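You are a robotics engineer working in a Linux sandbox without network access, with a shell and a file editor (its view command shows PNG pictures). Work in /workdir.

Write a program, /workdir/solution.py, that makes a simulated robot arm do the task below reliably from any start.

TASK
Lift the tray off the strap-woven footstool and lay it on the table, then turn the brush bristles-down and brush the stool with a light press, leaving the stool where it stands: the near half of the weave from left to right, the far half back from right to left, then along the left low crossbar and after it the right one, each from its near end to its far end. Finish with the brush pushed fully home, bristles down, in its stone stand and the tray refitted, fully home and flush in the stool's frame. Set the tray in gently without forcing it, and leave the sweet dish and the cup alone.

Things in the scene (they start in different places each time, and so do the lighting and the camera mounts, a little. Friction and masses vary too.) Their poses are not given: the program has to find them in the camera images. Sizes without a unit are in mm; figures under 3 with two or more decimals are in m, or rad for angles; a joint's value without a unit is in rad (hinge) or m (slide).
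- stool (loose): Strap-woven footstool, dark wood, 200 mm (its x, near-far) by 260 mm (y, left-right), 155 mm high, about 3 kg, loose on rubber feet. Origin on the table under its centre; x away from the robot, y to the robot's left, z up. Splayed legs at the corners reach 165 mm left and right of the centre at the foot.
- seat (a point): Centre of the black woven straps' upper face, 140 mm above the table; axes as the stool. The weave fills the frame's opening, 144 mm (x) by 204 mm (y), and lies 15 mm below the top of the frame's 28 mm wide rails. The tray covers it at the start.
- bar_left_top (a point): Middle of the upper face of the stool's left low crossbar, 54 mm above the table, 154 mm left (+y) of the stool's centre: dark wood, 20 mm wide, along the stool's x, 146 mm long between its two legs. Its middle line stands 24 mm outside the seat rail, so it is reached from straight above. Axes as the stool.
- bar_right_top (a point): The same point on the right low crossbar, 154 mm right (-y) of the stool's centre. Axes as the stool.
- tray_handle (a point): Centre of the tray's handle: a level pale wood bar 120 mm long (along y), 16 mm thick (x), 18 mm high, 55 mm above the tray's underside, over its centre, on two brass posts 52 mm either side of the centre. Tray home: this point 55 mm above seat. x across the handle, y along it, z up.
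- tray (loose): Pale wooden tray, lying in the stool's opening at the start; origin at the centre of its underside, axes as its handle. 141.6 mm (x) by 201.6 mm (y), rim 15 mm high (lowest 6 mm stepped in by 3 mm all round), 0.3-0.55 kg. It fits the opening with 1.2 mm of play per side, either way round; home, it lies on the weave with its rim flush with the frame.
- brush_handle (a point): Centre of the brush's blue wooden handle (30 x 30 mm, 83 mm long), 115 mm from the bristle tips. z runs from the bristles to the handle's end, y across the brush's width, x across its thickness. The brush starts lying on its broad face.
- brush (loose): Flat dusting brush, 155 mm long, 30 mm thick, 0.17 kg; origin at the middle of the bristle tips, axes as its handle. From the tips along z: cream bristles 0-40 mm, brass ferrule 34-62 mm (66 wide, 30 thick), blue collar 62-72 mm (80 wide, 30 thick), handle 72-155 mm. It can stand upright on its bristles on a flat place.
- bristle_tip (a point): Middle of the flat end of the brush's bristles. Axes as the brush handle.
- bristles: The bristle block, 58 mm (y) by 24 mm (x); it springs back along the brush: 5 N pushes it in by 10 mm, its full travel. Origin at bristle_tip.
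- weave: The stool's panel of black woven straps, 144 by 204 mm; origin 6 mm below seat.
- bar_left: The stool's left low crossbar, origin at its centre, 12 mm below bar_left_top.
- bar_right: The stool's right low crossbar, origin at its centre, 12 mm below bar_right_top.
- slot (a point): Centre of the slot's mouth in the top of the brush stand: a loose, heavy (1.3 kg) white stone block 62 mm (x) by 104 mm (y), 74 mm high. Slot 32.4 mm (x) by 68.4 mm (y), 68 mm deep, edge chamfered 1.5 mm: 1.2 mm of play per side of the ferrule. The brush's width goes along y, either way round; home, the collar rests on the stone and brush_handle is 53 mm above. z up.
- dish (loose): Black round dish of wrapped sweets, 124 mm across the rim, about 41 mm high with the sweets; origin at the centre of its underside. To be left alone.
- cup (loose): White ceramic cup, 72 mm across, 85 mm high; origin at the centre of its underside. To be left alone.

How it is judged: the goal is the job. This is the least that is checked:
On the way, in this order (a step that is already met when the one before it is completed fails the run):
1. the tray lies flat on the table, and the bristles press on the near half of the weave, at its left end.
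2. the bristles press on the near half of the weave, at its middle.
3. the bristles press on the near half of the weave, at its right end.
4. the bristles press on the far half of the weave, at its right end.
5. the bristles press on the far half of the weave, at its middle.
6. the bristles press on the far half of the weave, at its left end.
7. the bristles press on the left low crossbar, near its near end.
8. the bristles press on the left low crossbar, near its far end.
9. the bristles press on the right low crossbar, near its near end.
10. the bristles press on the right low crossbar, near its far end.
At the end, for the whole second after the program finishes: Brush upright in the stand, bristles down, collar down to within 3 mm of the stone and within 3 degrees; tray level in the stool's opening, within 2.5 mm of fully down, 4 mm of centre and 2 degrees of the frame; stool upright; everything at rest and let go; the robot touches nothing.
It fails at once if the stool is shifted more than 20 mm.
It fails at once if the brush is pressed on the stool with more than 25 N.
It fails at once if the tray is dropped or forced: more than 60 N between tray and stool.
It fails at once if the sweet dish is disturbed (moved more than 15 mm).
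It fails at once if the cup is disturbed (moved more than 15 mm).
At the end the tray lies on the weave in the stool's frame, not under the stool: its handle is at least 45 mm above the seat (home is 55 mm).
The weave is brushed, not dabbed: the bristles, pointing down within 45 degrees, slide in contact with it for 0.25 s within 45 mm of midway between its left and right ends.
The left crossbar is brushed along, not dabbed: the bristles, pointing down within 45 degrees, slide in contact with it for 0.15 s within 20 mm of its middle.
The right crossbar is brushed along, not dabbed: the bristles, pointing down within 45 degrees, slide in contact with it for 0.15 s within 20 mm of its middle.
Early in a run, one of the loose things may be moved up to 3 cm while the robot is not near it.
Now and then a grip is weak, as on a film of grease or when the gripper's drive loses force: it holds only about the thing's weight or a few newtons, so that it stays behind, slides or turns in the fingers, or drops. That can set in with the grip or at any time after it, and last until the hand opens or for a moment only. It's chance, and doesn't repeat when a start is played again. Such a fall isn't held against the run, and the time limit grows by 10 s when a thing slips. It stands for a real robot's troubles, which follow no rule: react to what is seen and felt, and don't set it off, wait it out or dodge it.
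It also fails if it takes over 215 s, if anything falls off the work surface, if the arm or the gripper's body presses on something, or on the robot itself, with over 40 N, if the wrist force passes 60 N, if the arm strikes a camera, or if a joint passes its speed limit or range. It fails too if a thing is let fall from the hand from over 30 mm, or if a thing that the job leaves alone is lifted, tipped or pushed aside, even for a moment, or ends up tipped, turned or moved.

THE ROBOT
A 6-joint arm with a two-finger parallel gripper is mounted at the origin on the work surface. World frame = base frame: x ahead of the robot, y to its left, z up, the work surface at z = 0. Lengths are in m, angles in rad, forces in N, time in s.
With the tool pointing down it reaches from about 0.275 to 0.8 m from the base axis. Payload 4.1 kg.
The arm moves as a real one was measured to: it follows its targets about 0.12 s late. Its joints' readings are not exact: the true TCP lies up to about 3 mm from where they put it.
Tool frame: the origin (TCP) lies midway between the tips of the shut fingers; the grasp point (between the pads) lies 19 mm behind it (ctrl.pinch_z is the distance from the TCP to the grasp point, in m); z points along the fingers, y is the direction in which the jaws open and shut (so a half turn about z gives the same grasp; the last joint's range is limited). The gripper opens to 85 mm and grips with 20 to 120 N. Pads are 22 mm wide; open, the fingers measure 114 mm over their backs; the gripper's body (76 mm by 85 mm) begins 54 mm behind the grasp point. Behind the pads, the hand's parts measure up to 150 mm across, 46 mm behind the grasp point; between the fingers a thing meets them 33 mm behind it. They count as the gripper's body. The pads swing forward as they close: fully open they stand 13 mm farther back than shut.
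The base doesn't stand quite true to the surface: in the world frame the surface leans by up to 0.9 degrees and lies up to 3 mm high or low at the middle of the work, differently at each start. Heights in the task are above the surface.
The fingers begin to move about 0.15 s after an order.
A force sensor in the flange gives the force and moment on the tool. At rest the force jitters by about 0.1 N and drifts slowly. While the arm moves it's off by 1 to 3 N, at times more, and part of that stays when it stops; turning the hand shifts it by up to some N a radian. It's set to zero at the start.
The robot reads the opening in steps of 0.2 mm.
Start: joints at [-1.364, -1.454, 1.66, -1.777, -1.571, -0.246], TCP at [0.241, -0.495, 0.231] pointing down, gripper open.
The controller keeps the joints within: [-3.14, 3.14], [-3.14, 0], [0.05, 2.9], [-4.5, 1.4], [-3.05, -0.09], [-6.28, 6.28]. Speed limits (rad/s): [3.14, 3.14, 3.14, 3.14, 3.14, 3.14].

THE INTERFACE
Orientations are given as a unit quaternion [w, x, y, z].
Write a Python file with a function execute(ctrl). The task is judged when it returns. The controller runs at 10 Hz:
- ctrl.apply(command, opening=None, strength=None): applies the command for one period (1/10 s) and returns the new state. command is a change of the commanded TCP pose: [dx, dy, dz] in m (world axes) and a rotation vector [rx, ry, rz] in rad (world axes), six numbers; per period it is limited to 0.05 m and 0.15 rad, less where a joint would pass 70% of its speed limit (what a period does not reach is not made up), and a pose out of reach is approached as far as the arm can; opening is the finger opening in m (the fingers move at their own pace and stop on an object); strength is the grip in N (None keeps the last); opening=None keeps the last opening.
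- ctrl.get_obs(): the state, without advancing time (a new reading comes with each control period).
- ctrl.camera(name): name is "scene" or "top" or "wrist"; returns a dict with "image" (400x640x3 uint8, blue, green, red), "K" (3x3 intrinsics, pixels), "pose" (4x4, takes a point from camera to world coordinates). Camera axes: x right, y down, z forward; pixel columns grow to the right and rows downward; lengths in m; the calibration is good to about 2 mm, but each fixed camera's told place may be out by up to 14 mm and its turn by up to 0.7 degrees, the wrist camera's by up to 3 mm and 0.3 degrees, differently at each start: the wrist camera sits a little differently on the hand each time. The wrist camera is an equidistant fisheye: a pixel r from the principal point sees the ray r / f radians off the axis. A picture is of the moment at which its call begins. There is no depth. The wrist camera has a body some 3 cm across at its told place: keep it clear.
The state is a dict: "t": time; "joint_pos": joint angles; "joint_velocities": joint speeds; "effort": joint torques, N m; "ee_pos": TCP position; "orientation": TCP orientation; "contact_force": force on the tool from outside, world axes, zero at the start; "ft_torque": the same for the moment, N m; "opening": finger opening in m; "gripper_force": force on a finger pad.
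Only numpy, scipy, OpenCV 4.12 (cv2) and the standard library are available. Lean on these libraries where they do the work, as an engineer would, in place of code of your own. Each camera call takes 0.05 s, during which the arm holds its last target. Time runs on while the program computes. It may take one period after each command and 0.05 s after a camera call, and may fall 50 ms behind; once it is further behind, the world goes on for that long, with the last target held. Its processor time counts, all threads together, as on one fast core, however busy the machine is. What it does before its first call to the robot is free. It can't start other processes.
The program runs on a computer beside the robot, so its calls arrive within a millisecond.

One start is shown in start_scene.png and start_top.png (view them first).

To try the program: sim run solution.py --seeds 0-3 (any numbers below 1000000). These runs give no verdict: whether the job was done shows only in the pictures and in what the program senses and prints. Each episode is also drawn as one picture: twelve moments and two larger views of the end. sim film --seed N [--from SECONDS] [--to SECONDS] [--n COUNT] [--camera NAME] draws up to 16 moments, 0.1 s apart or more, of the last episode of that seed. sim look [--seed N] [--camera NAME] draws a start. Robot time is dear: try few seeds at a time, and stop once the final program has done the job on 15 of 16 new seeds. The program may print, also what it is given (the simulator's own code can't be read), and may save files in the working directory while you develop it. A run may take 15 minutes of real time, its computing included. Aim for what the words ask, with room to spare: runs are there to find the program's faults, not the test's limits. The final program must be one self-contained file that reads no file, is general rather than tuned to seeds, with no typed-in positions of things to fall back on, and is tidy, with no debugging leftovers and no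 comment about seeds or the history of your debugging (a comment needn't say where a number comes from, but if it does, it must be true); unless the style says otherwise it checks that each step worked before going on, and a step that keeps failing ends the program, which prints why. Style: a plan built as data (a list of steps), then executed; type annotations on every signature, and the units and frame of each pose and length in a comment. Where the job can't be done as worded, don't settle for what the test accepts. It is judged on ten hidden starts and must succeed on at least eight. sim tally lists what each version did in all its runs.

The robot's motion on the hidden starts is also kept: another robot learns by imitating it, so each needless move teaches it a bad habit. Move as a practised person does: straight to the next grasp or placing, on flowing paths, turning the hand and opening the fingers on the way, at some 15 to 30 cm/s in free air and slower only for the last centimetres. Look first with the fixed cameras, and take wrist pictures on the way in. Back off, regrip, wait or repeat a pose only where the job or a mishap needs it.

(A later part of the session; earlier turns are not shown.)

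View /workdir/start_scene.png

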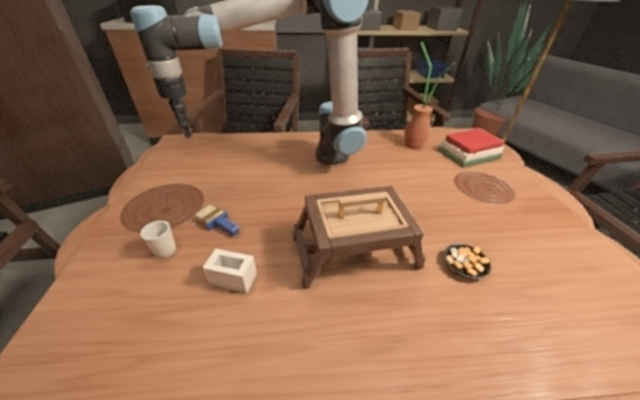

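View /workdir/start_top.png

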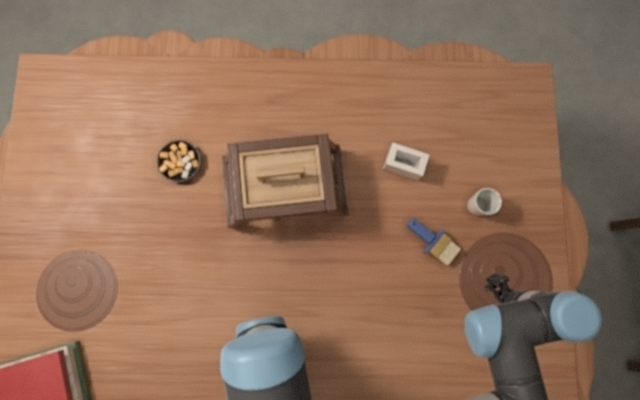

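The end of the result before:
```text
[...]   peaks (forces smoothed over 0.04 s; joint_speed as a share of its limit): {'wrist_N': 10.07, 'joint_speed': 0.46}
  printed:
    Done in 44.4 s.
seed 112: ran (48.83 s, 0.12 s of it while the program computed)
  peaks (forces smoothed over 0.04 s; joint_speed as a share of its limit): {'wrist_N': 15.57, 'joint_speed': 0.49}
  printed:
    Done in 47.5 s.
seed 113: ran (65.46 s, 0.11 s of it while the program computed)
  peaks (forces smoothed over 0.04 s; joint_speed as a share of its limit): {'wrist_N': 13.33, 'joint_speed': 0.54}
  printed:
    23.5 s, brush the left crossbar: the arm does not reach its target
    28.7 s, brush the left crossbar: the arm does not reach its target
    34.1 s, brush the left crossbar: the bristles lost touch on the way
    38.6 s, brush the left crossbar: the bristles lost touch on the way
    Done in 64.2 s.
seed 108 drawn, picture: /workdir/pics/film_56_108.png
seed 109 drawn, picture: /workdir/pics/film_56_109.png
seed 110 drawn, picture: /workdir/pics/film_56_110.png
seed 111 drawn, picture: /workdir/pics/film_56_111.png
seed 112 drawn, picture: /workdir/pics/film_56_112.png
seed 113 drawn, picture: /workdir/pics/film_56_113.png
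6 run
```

```bash
cd /workdir && sim film --seed 113 --from 11 --to 44 --n 16 --camera wrist; sim film --seed 113 --from 20.5 --to 43 --n 16 --camera scene
```

```text
picture: /workdir/pics/part_4_113.png
picture: /workdir/pics/part_5_113.png
```

View /workdir/pics/part_4_113.png

View /workdir/pics/part_5_113.png

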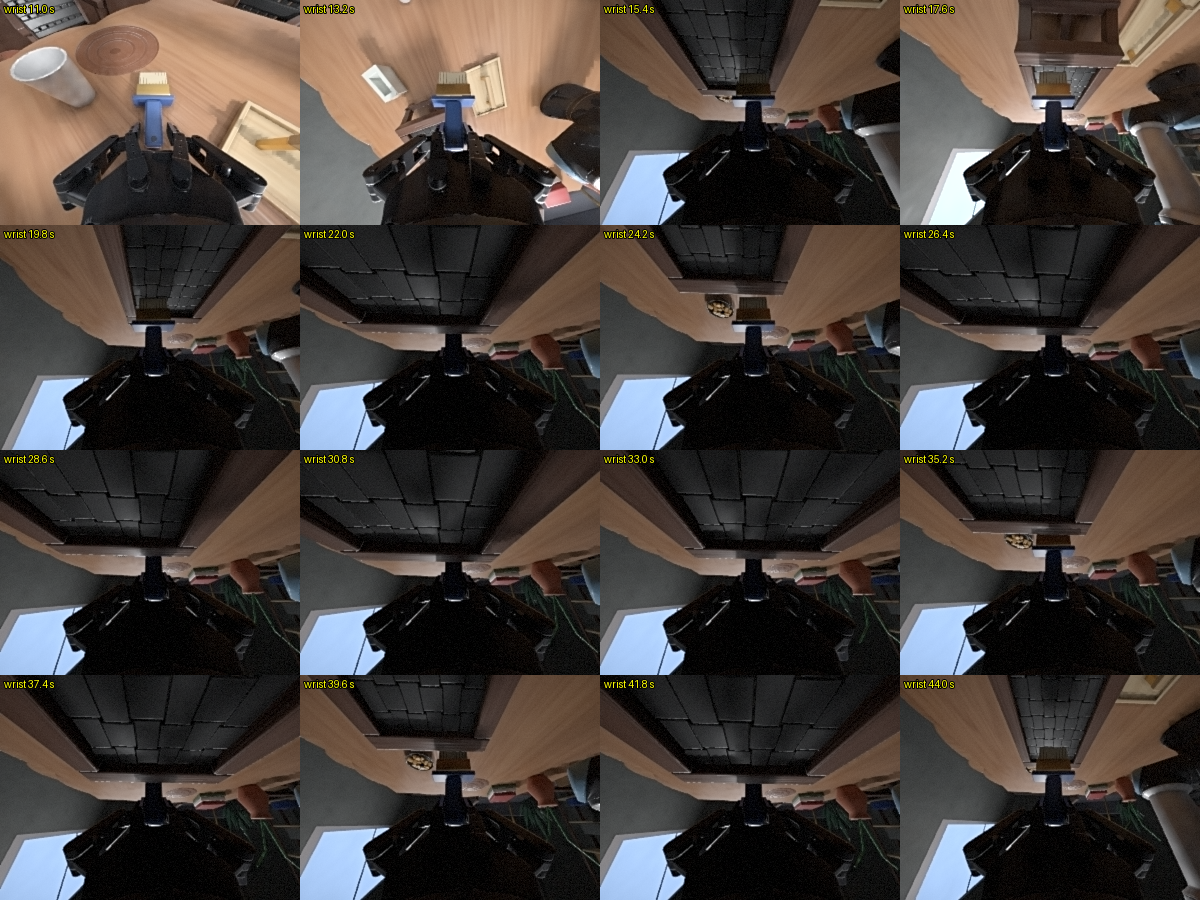

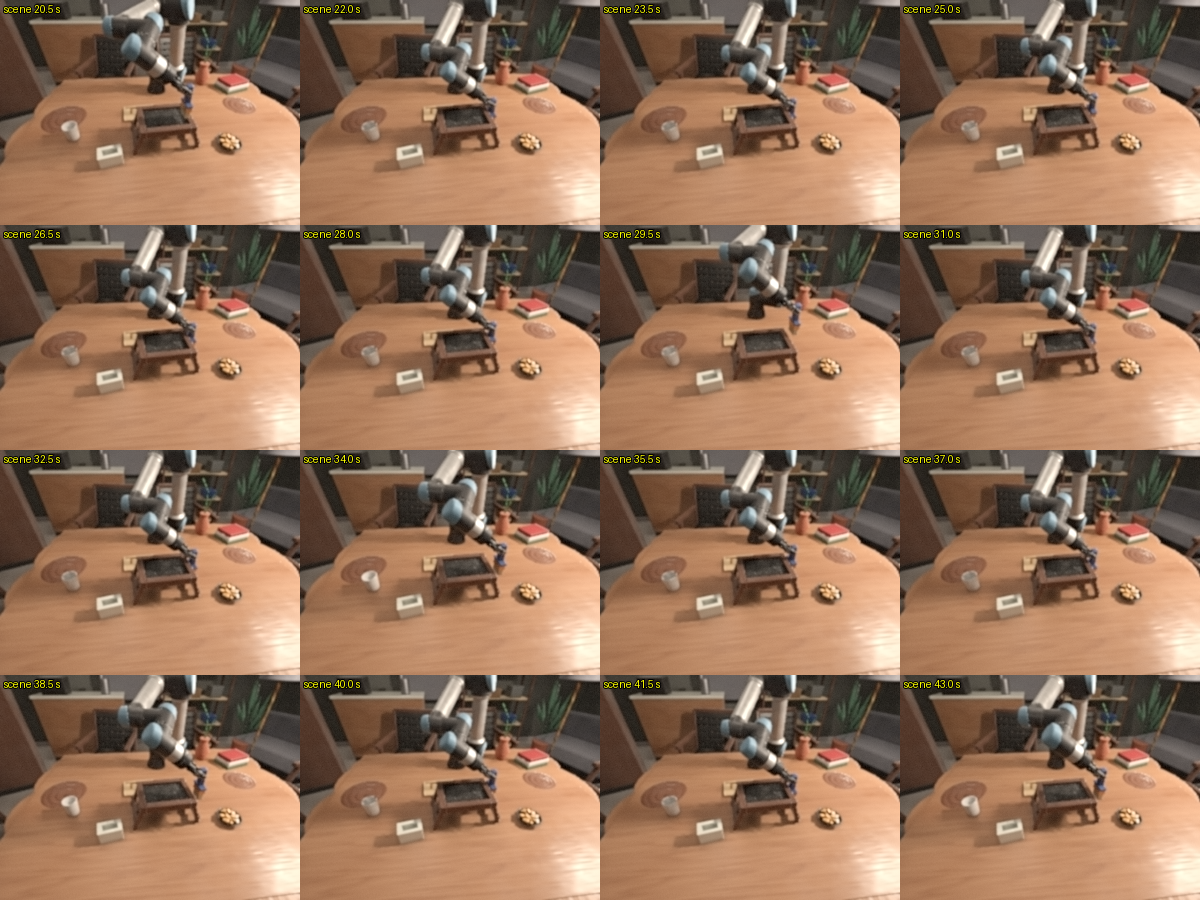

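```bash
cd /workdir && sed "s/^        t=_REC.get('t',0);inj=False/        t=_REC.get('t',0);inj=False\n        if t>30:raise KeyError('cut')/" dev/recorded.py > dev/short.py && sim run dev/short.py --seeds 113 | grep -v "^ *File\|\^"; python3 dev/show.py 21 19.5 27 efo | cut -c1-120;python3 dev/show.py 21 10 20 f | cut -c1-120
```

```text
seed 113: ran (31.35 s)
  peaks (forces smoothed over 0.04 s; joint_speed as a share of its limit): {'wrist_N': 13.34, 'joint_speed': 0.41}
  printed:
    /dev/short.py", line 1580, in stand_brush
        self.approach(self.scene.stand, over_slot(0.05))
        try: r=f(self,*a,**k)
        self.travel(target)
        try: r=f(self,*a,**k)
        self.arm.tick()
        self.state = self.ctrl.apply(step, opening=self.opening, strength=self.strength)
        if t>30:raise KeyError('cut')
    KeyError: 'cut'
    
    /workdir/runs/r021.pkl end t=30.1
seed 113 drawn, picture: /workdir/pics/film_57_113.png
1 run
19.60    [556.6  24.5 252.7] F[-0.5 -2.9  1.1] M[-1.32  0.03  0.17] op29.2 g60
19.70    [556.   35.7 252.8] F[ 1.2 -2.6  1. ] M[-1.28  0.06  0.18] op29.2 g60
19.80    [555.5  44.4 252.9] F[ 0.6 -3.2  1.2] M[-1.28  0.04  0.2 ] op29.2 g60
19.80       p46 held PRESSED_BRUSH [ -4.7  -0.  116.5] [-0.  51.8 -0. ] 188 0.83
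19.95    [555.1  51.  253.7] F[ 0.2 -2.3  0.2] M[-1.42  0.05  0.18] op29.2 g60
20.05    [555.   52.8 258.3] F[ 1.  -1.9 -2.3] M[-1.69 -0.07  0.16] op29.2 g60
20.15    [555.   53.2 267.1] F[ 0.3 -2.7 -1.4] M[-1.64 -0.06  0.16] op29.2 g60
20.15 > hold brush
20.15 > brush_along
20.15 > travel
20.25    [554.3  54.  277.9] F[ 0.3 -2.7 -1.8] M[-1.67 -0.12  0.08] op29.2 g60
20.25       p47 held BRUSH [ -5.2  -0.1 116.4] [-0.1 51.1 -0. ] 239 0.81
20.40    [549.1  58.7 290.7] F[ 0.8 -2.8 -2.3] M[-1.72 -0.14  0.12] op29.2 g60
20.50    [540.6  66.5 296.9] F[-0.  -3.8 -1.1] M[-1.61 -0.14  0.07] op29.2 g60
20.60    [526.9  79.1 300.6] F[ 2.3 -4.1 -1.6] M[-1.65 -0.12  0.1 ] op29.2 g60
20.60 > touch_down 2.7
20.70    [510.   94.7 301.8] F[ 0.6 -2.9 -0.7] M[-1.49  0.    0.21] op29.2 g60
20.70       p48 held BRUSH [ -5.6  -0.1 116.4] [-0.1 50.7 -0. ] 239 0.80
20.85    [493.  110.1 297.7] F[ 0.4 -3.3  0.3] M[-1.52 -0.05  0.13] op29.2 g60
20.95    [485.1 117.4 288.9] F[ 0.4 -3.4  0.3] M[-1.49  0.01  0.21] op29.2 g60
21.05    [480.2 121.9 274.6] F[-0.5 -0.9 -0.9] M[-1.46 -0.01  0.22] op29.2 g60
21.15    [478.9 123.1 255.9] F[ 0.2 -2.3 -1.7] M[-1.58 -0.01  0.17] op29.2 g60
21.15       p49 held BRUSH [ -5.2  -0.2 116.5] [-0.1 51.1 -0. ] 216 0.79
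21.30    [478.5 123.3 233.2] F[-0.2 -2.5  0.3] M[-1.5  -0.02  0.14] op29.2 g60
21.40    [478.5 123.3 217.9] F[ 0.8 -1.5  0.1] M[-1.62 -0.05  0.15] op29.2 g60
21.50    [478.4 123.4 203.3] F[ 0.1 -2.3 -0.8] M[-1.67 -0.05  0.14] op29.2 g60
21.60    [478.3 123.4 191.8] F[ 1.1 -1.8 -2.6] M[-1.68 -0.06  0.15] op29.2 g60
21.60       p50 held PRESSED_BRUSH [ -4.6  -0.1 116.4] [-0.1 51.  -0. ] 49 0.85
21.75    [478.2 123.4 182.1] F[ 0.2 -1.8 -1.1] M[-1.61 -0.04  0.14] op29.2 g60
21.85    [478.3 123.4 177.3] F[-0.5 -2.7 -1. ] M[-1.63 -0.03  0.16] op29.2 g60
21.95    [478.3 123.4 173.4] F[ 0.8 -1.5 -1.2] M[-1.62 -0.04  0.11] op29.2 g60
22.05    [478.3 123.4 170.7] F[ 0.2 -2.7 -0.6] M[-1.48 -0.03  0.14] op29.2 g60
22.05       p51 held PRESSED_BRUSH [ -5.4  -0.1 116.4] [-0.1 50.9 -0. ] 6 0.00
22.20    [478.3 123.4 169.3] F[-0.2 -2.1  0.7] M[-1.32  0.11  0.16] op29.2 g60
22.20 < touch_down (np.float64(0.0012743274213828934), array([ 0.15049127, -1.78212041, -
22.30    [478.7 123.5 169.2] F[-0.5 -2.6  0.4] M[-1.32  0.15  0.25] op29.2 g60
22.40    [480.8 123.6 169.1] F[-0.5 -2.3  0.8] M[-1.33  0.15  0.26] op29.2 g60
22.50    [485.1 123.8 169.1] F[-0.6 -3.4  1.1] M[-1.34  0.12  0.26] op29.2 g60
22.50       p52 held PRESSED_BRUSH [ -5.4  -0.1 116.4] [-0.1 50.9 -0. ] 6 0.00
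22.65    [492.6 124.1 169. ] F[-0.6 -1.7 -0.1] M[-1.33  0.16  0.3 ] op29.2 g60
22.75    [500.1 124.5 169. ] F[-0.6 -2.6 -0.2] M[-1.34  0.11  0.22] op29.2 g60
22.85    [508.8 124.9 169. ] F[ 0.1 -3.3 -0.2] M[-1.34  0.11  0.23] op29.2 g60
22.95    [517.7 125.4 169. ] F[ 0.5 -1.5  0.4] M[-1.33  0.11  0.22] op29.2 g60
22.95       p53 held PRESSED_BRUSH [ -5.4  -0.1 116.4] [-0.1 50.9 -0. ] 6 0.00
23.10    [528.2 125.9 168.9] F[-0.9 -2.8  0.3] M[-1.34  0.12  0.27] op29.2 g60
23.20    [535.8 126.3 168.9] F[ 0.1 -3.2  1.4] M[-1.32  0.13  0.23] op29.2 g60
23.30    [543.2 126.7 168.9] F[-0.3 -3.   0.8] M[-1.33  0.08  0.19] op29.2 g60
23.40    [548.8 127.  168.8] F[ 0.1 -3.   0.4] M[-1.33  0.07  0.22] op29.2 g60
23.40       p54 held PRESSED_BRUSH [ -5.4  -0.1 116.4] [-0.1 50.9 -0. ] 6 0.00
23.55    [552.8 127.2 169.6] F[-0.2 -2.2 -0.6] M[-1.47  0.04  0.19] op29.2 g60
23.65    [553.8 127.3 174.2] F[ 0.1 -1.7 -2.8] M[-1.69 -0.06  0.14] op29.2 g60
23.75    [554.1 127.3 183.7] F[ 1.3 -1.4 -3.1] M[-1.7  -0.1   0.16] op29.2 g60
23.85    [554.2 127.2 198.1] F[-0.7 -2.5 -2.4] M[-1.68 -0.07  0.18] op29.2 g60
23.85       p55 held PRESSED_BRUSH [ -3.9  -0.1 116.5] [-0.1 51.5 -0. ] 83 1.00
24.00    [554.3 127.2 219.9] F[-0.1 -1.4 -1.7] M[-1.75 -0.06  0.15] op29.2 g60
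24.10    [554.3 127.2 237. ] F[-0.3 -2.3 -1.1] M[-1.64 -0.1   0.16] op29.2 g60
24.20    [554.4 127.2 256.2] F[ 1.3  0.8 -2. ] M[-1.6  -0.09  0.15] op29.2 g60
24.20 > hold brush
24.20 > brush_along
24.20 > travel
24.30    [554.2 126.  273.6] F[-1.4 -1.3 -1. ] M[-1.47 -0.1   0.13] op29.2 g60
24.30       p56 held BRUSH [ -5.5  -0.2 116.4] [-0.1 50.8 -0. ] 239 0.83
24.45    [552.7 119.1 289.1] F[-0.9 -0.5 -2.1] M[-1.52 -0.09  0.11] op29.2 g60
24.55    [550.5 107.3 295.7] F[ 0.7 -2.  -0.4] M[-1.46 -0.05  0.13] op29.2 g60
24.65    [547.   88.5 299.3] F[ 0.7 -0.5  0. ] M[-1.47 -0.07  0.13] op29.2 g60
24.75    [542.6  64.  300.5] F[ 0.2 -2.8 -2.1] M[-1.58 -0.06  0.14] op29.2 g60
24.75       p57 held BRUSH [ -5.2  -0.1 116.5] [-0. 51. -0.] 239 0.83
24.90    [536.7  33.7 301. ] F[ 0.3 -1.6 -1.6] M[-1.47 -0.07  0.08] op29.2 g60
25.00    [532.4  11.1 301.1] F[ 1.3 -1.4 -1.1] M[-1.57 -0.04  0.16] op29.2 g60
25.10    [527.7 -14.6 301.2] F[ 0.7 -1.3 -1.5] M[-1.61 -0.07  0.12] op29.2 g60
25.20    [522.7 -40.8 301.3] F[ 0.1 -3.  -0.3] M[-1.62 -0.04  0.12] op29.2 g60
25.20       p58 held BRUSH [ -5.4  -0.1 116.5] [-0.1 50.8 -0.1] 239 0.81
25.35    [516.8 -71.4 301.3] F[-0.1 -0.  -2.8] M[-1.47 -0.07  0.08] op29.2 g60
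25.45    [512.5 -94.  301.4] F[ 1.2 -1.2 -0.5] M[-1.57 -0.06  0.11] op29.2 g60
25.55    [ 507.7 -119.7  301.4] F[ 2.3 -2.4  0.2] M[-1.63 -0.05  0.12] op29.2 g60
25.55 > touch_down 2.7
25.65    [ 503.  -144.8  300.5] F[-0.3 -2.5 -0.4] M[-1.63 -0.02  0.13] op29.2 g60
25.65       p59 held BRUSH [ -5.3  -0.1 116.4] [-0.  50.9  0. ] 239 0.85
25.80    [ 498.3 -168.4  295. ] F[ 0.5 -2.5  1.1] M[-1.49 -0.02  0.12] op29.2 g60
25.90    [ 496.2 -179.4  286.2] F[-0.7 -3.   0.1] M[-1.58  0.    0.13] op29.2 g60
26.00    [ 494.9 -186.3  271.9] F[ 0.6 -4.2 -1.5] M[-1.6  -0.04  0.17] op29.2 g60
26.10    [ 494.6 -188.1  253.2] F[ 0.9 -3.6 -1.1] M[-1.6  -0.04  0.16] op29.2 g60
26.10       p60 held BRUSH [ -4.8  -0.1 116.3] [-0.  51.4  0. ] 239 0.92
26.25    [ 494.4 -188.3  230.6] F[ 0.7 -2.7  0.7] M[-1.51 -0.05  0.11] op29.2 g60
26.35    [ 494.4 -188.4  215.3] F[ 1.1 -2.1 -1.9] M[-1.62 -0.04  0.14] op29.2 g60
26.45    [ 494.3 -188.4  200.7] F[ 0.9 -2.6 -2. ] M[-1.66 -0.07  0.15] op29.2 g60
26.55    [ 494.3 -188.4  189.1] F[ 0.8 -1.2 -2. ] M[-1.68 -0.03  0.17] op29.2 g60
26.55       p61 held PRESSED_BRUSH [ -5.8  -0.  115.8] [-0.  50.8 -0. ] 188 0.88
26.70    [ 494.3 -188.4  179.3] F[-0.  -1.4 -1.3] M[-1.61 -0.05  0.14] op29.2 g60
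26.80    [ 494.3 -188.4  174.6] F[-0.4 -2.  -0.7] M[-1.61 -0.02  0.14] op29.2 g60
26.90    [ 494.3 -188.4  170.6] F[ 0.9 -2.4 -1.7] M[-1.64 -0.07  0.16] op29.2 g60
27.00    [ 494.3 -188.4  168. ] F[ 0.3 -2.4 -0.2] M[-1.43 -0.05  0.11] op29.2 g60
27.00       p62 held PRESSED_BRUSH [ -5.4  -0.1 116.1] [ 0.  51.2  0. ] 188 0.87
10.25       p24 BRUSH [ 382.9 -378.8   14.4] [-134.61   -0.1    -0.01] 251 0.87
10.70       p25 BRUSH [ 382.6 -378.8   14.2] [-134.46   -0.1    -0.  ] 245 0.79
11.30       p26 held BRUSH [ -4.2  -0.  116.4] [-0.  51.3 -0. ] 239 0.71
11.30       p27 STOOL [521.8 -32.    0.7] [8.19 0.   0.  ] 283 0.40
11.70       p28 held BRUSH [ -3.8  -0.  116.6] [-0.1 51.3 -0. ] 239 0.76
12.15       p29 held BRUSH [ -4.2  -0.  116.5] [-0.  51.2 -0. ] 239 0.68
12.60       p30 held BRUSH [ -6.7   0.1 116.2] [-0.  49.3  0. ] 239 0.77
13.05       p31 held BRUSH [ -5.4  -0.1 116.5] [-0.  50.6 -0. ] 239 0.84
13.50       p32 held BRUSH [ -5.2  -0.1 116.2] [-0.1 51.1 -0. ] 239 0.85
13.95       p33 held BRUSH [ -5.4  -0.2 116.2] [-0.  50.9 -0. ] 239 0.87
14.40       p34 held PRESSED_BRUSH [ -4.5  -0.2 116.5] [-0.  51.8 -0. ] 188 0.85
14.85       p35 held PRESSED_BRUSH [ -4.3  -0.2 116.7] [-0.1 52.  -0. ] 188 0.80
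15.30       p36 held PRESSED_BRUSH [ -3.8  -0.2 116.5] [-0.1 52.5 -0. ] 188 0.83
15.75       p37 held PRESSED_BRUSH [ -4.2  -0.1 116.4] [-0.1 52.1 -0. ] 188 0.85
16.20       p38 held PRESSED_BRUSH [ -4.5  -0.1 116.7] [-0.  51.7 -0. ] 188 0.69
16.65       p39 held PRESSED_BRUSH [ -4.8  -0.1 116.6] [-0.1 51.4 -0. ] 188 0.79
17.10       p40 held BRUSH [ -5.8  -0.  116.2] [-0.1 50.7 -0. ] 239 0.79
17.55       p41 held PRESSED_BRUSH [ -5.5  -0.  116.2] [-0.1 51.2 -0. ] 188 0.79
18.00       p42 held PRESSED_BRUSH [ -5.8  -0.5 115.7] [-0.1 51.6 -0. ] 188 0.69
18.45       p43 held PRESSED_BRUSH [ -5.8  -0.4 115.8] [-0.  51.5 -0. ] 188 0.69
18.90       p44 held PRESSED_BRUSH [ -6.4  -0.4 115.5] [-0.  51.2  0. ] 188 0.69
19.35       p45 held PRESSED_BRUSH [ -5.4  -0.2 116. ] [-0.1 51.5 -0. ] 188 0.85
19.80       p46 held PRESSED_BRUSH [ -4.7  -0.  116.5] [-0.  51.8 -0. ] 188 0.83
```

```bash
cd /workdir && cat > dev/t31.py <<'E'
from tools import *
import sys;sys.path.insert(0,'.');import solution as S
np.set_printoptions(precision=2)
for n in sys.argv[1:]:
    r=load(n);C=tcp(r['pics'][0]['obs']);L=[]
    for o in r['obs']:
        C=S.displaced(C,o['cmd'][:3],o['cmd'][3:]);m,s=S.gap(tcp(o),C);L.append((o['t'],m*1e3,s*1e3,o['cmd']))
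    t=np.array([l[0] for l in L]);out=[]
    for e in r['ev']:
        if e[2]=='<' and e[3]=='touch_down':
            i=np.searchsorted(t,e[0]-1e-6);j=i+8
            out.append('%s r%.1f (z later %.2f r%.1f)'%(L[i][1],np.linalg.norm(L[i][2]),L[j][1][2],np.linalg.norm(L[j][2])))
    print(n,*out)
E
python3 dev/t31.py 21 19 18 17 16 15 11 10 8; sim film --seed 113 --from 0 --to 1 --n 1 >/dev/null; ls pics | tail -3
```

View /workdir/pics/film_56_113.png

```text
21 [ 0.    0.   -0.14] r0.2 (z later -0.06 r0.3) [ 0.    0.   -0.08] r0.2 (z later 0.04 r0.2) [ 0.06 -0.03 -0.09] r0.3 (z later 0.05 r0.3) [ 0.   -0.03 -0.13] r0.2 (z later -0.08 r0.2)
19 [ 0.02  0.01 -0.38] r0.2 (z later -0.28 r0.1) [ 0.05 -0.03 -0.3 ] r0.3 (z later 0.19 r0.3) [ 0.07 -0.01 -0.26] r0.4 (z later -0.02 r0.1) [ 0.05 -0.   -0.27] r0.2 (z later -0.03 r0.2)
18 [ 0.02 -0.05 -0.19] r0.3 (z later -0.26 r20.3) [ 0.07  0.01 -0.29] r0.3 (z later -0.02 r0.2) [ 0.06 -0.01 -0.33] r0.3 (z later -0.09 r0.3) [ 0.1   0.   -0.23] r0.4 (z later -0.10 r0.1) [ 0.09 -0.02 -0.28] r0.4 (z later 0.03 r0.1)
17 [ 0.06 -0.   -0.33] r0.4 (z later -0.04 r0.1) [ 0.05  0.01 -0.26] r0.4 (z later 0.09 r0.3) [ 0.08  0.02 -0.26] r0.5 (z later -0.10 r0.2) [ 0.06 -0.02 -0.34] r0.3 (z later -0.20 r0.2)
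16 [ 0.02 -0.01 -0.17] r0.2 (z later -0.04 r0.2) [ 0.05 -0.03 -0.07] r0.3 (z later 0.02 r0.3) [ 0.04 -0.02 -0.12] r0.2 (z later -0.02 r0.2) [ 0.06 -0.02 -0.1 ] r0.3 (z later 0.01 r0.2)
15 [ 0.05  0.01 -0.22] r0.3 (z later -0.08 r0.2) [ 0.05 -0.03 -0.3 ] r0.2 (z later -0.17 r0.2) [ 0.06 -0.02 -0.26] r0.3 (z later 0.05 r0.2) [ 0.05 -0.   -0.23] r0.3 (z later 0.08 r0.2)
11 [ 0.02  0.01 -0.36] r0.1 (z later -0.04 r0.0) [ 0.06  0.01 -0.27] r0.3 (z later 0.05 r0.2) [ 0.08 -0.01 -0.3 ] r0.3 (z later -0.03 r0.2) [ 0.03 -0.03 -0.39] r0.2 (z later -0.20 r0.2)
10 [ 0.03  0.02 -0.29] r0.2 (z later -0.12 r0.0) [ 0.03  0.03 -0.26] r0.2 (z later 0.02 r0.3) [ 0.06  0.03 -0.25] r0.4 (z later -0.05 r0.2) [ 0.02  0.02 -0.34] r0.1 (z later -0.14 r0.3)
8 [ 0.02  0.01 -0.38] r0.2 (z later 0.01 r0.1) [ 0.05 -0.01 -0.91] r0.2 (z later 0.13 r0.2) [ 0.09  0.01 -0.25] r0.5 (z later -0.05 r0.2) [ 0.08 -0.01 -0.29] r0.4 (z later -0.02 r0.2)
w.png
z.png
z2.png
```

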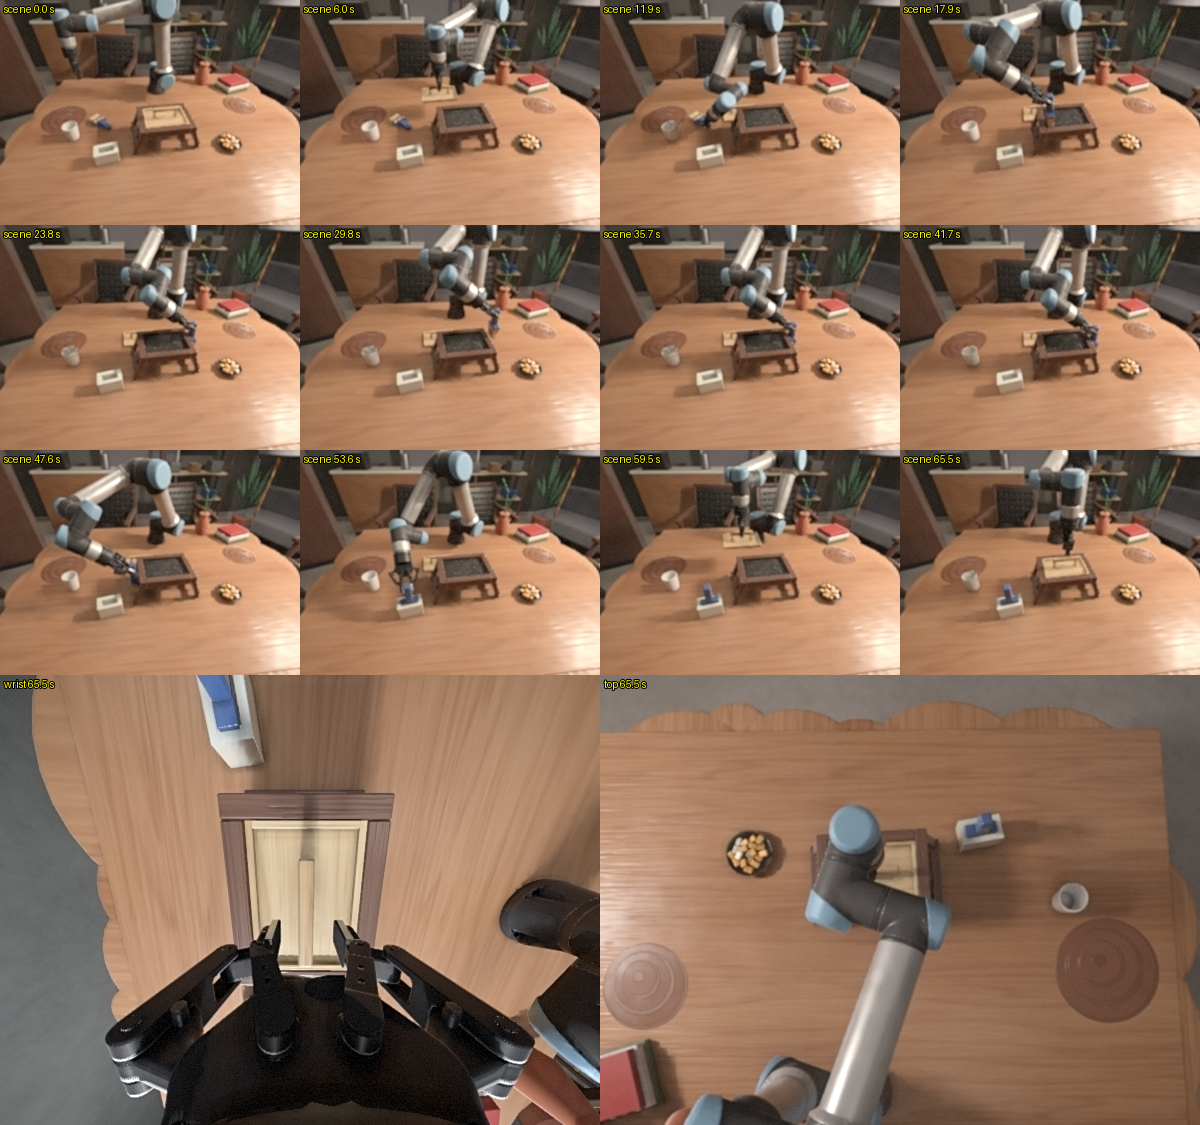

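```bash
cd /workdir && sim film --seed 113 --from 11 --to 22 --n 6 --camera wrist; python3 - <<'E'
import cv2,numpy as np,glob,os
f=max(glob.glob('pics/part_*_113.png'),key=os.path.getmtime);a=cv2.imread('pics/part_4_113.png');b=cv2.imread(f);print(f,b.shape)
g=lambda im,i,c:cv2.resize((255*(im[i//c*225:i//c*225+225,i%c*300:i%c*300+300]/255.)**.5).astype(np.uint8)[20:170,50:250],None,fx=3,fy=3,interpolation=cv2.INTER_CUBIC)
c=b.shape[1]//300
cv2.imwrite('pics/z.png',np.vstack([np.hstack([g(a,i,4) for i in (3,4,5)]),np.hstack([g(b,i,c) for i in (3,4,5)]),np.hstack([g(a,i,4) for i in (6,7,8)]),np.hstack([g(a,i,4) for i in (9,13,15)])]))
E
python3 dev/show.py 21 8 12 f | grep STOOL
```

View /workdir/pics/z.png

```text
picture: /workdir/pics/part_7_113.png
pics/part_7_113.png (600, 1200, 3)
8.55       p20 STOOL [527.7 -38.7   0.7] [ 2.9  0.  -0. ] 283 0.93
11.30       p27 STOOL [521.8 -32.    0.7] [8.19 0.   0.  ] 283 0.40
```

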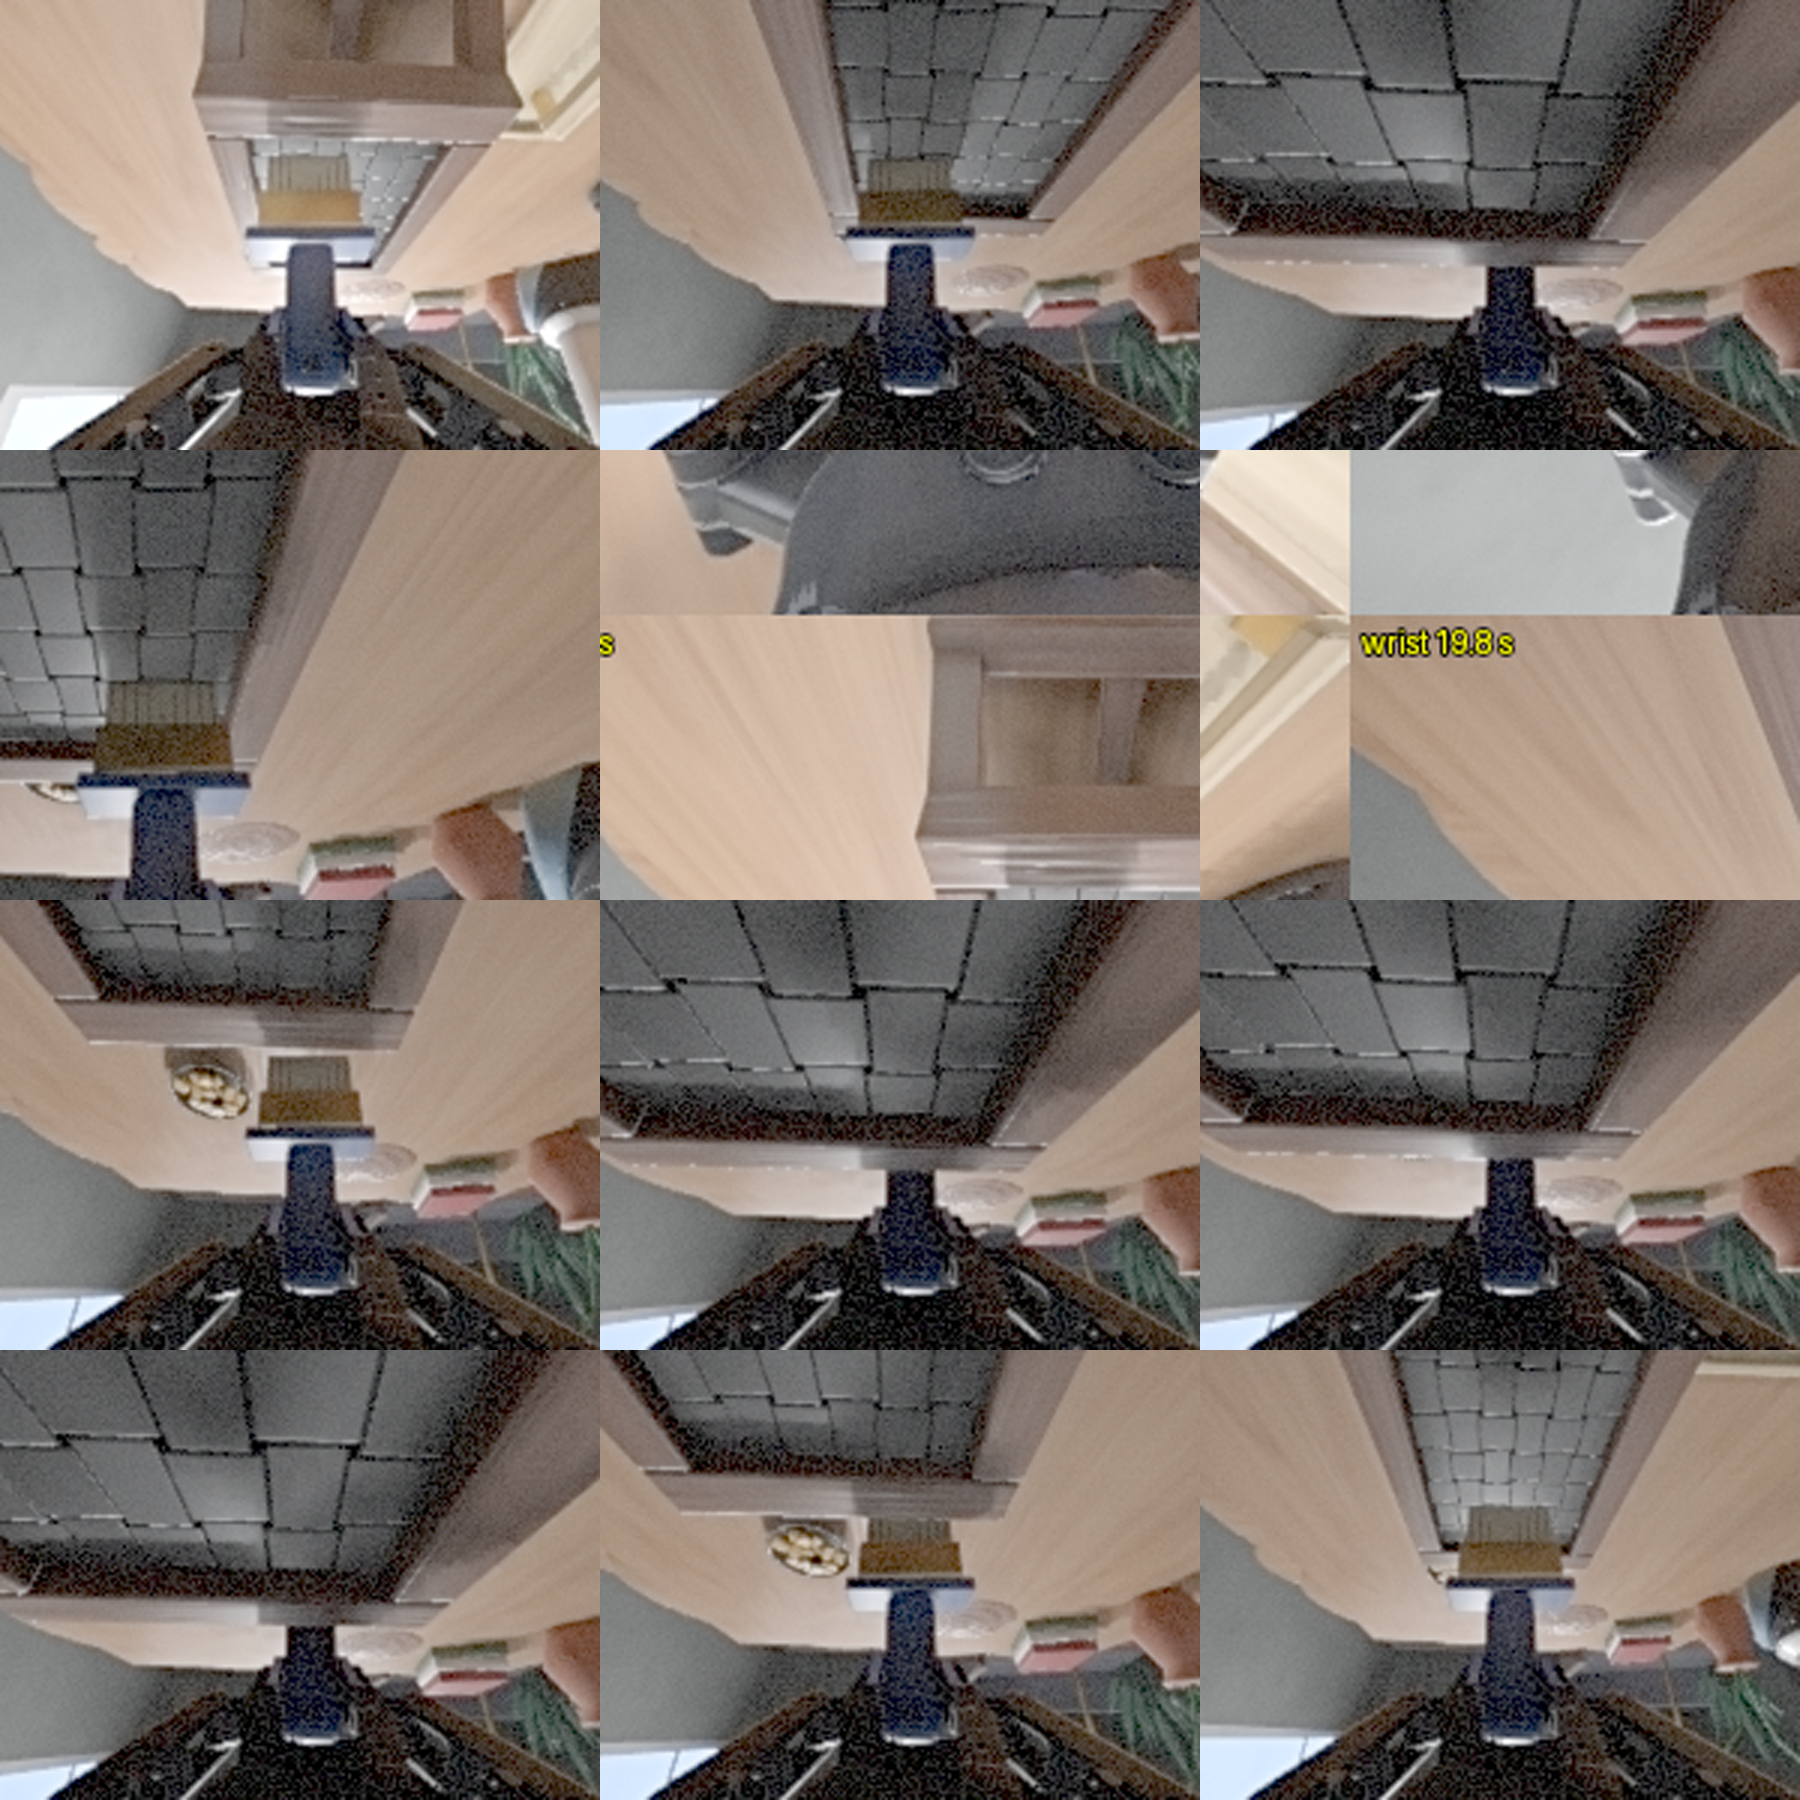

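```bash
cd /workdir && python3 - <<'E'
import cv2,numpy as np
a=cv2.imread('pics/part_4_113.png');b=cv2.resize(cv2.imread('pics/part_7_113.png'),None,fx=.75,fy=.75,interpolation=cv2.INTER_AREA)
g=lambda im,i,c:cv2.resize((255*(im[i//c*225:i//c*225+225,i%c*300:i%c*300+300]/255.)**.5).astype(np.uint8)[0:150,0:300],None,fx=3,fy=3,interpolation=cv2.INTER_CUBIC)
cv2.imwrite('pics/z.png',np.vstack([np.hstack([g(a,i,4),g(b,i,3)]) for i in (2,4,5)]))
E
python3 - <<'E'
import sys;sys.path.insert(0,'/workdir/dev');sys.path.insert(0,'/workdir')
from tools import *
import solution as S
r=load(21);ims=[]
for k in (20,27):
    c=r['pics'][k];v=S.View(c['image'],c['K'],c['pose'],False);e=[e for e in r['ev'] if e[2]=='fit' and e[1]==k][0]
    ims.append(cv2.resize(c['image'][80:280,180:480],None,fx=3,fy=3))
cv2.imwrite('/workdir/pics/z2.png',np.hstack(ims))
E
```

View /workdir/pics/z.png

View /workdir/pics/z2.png

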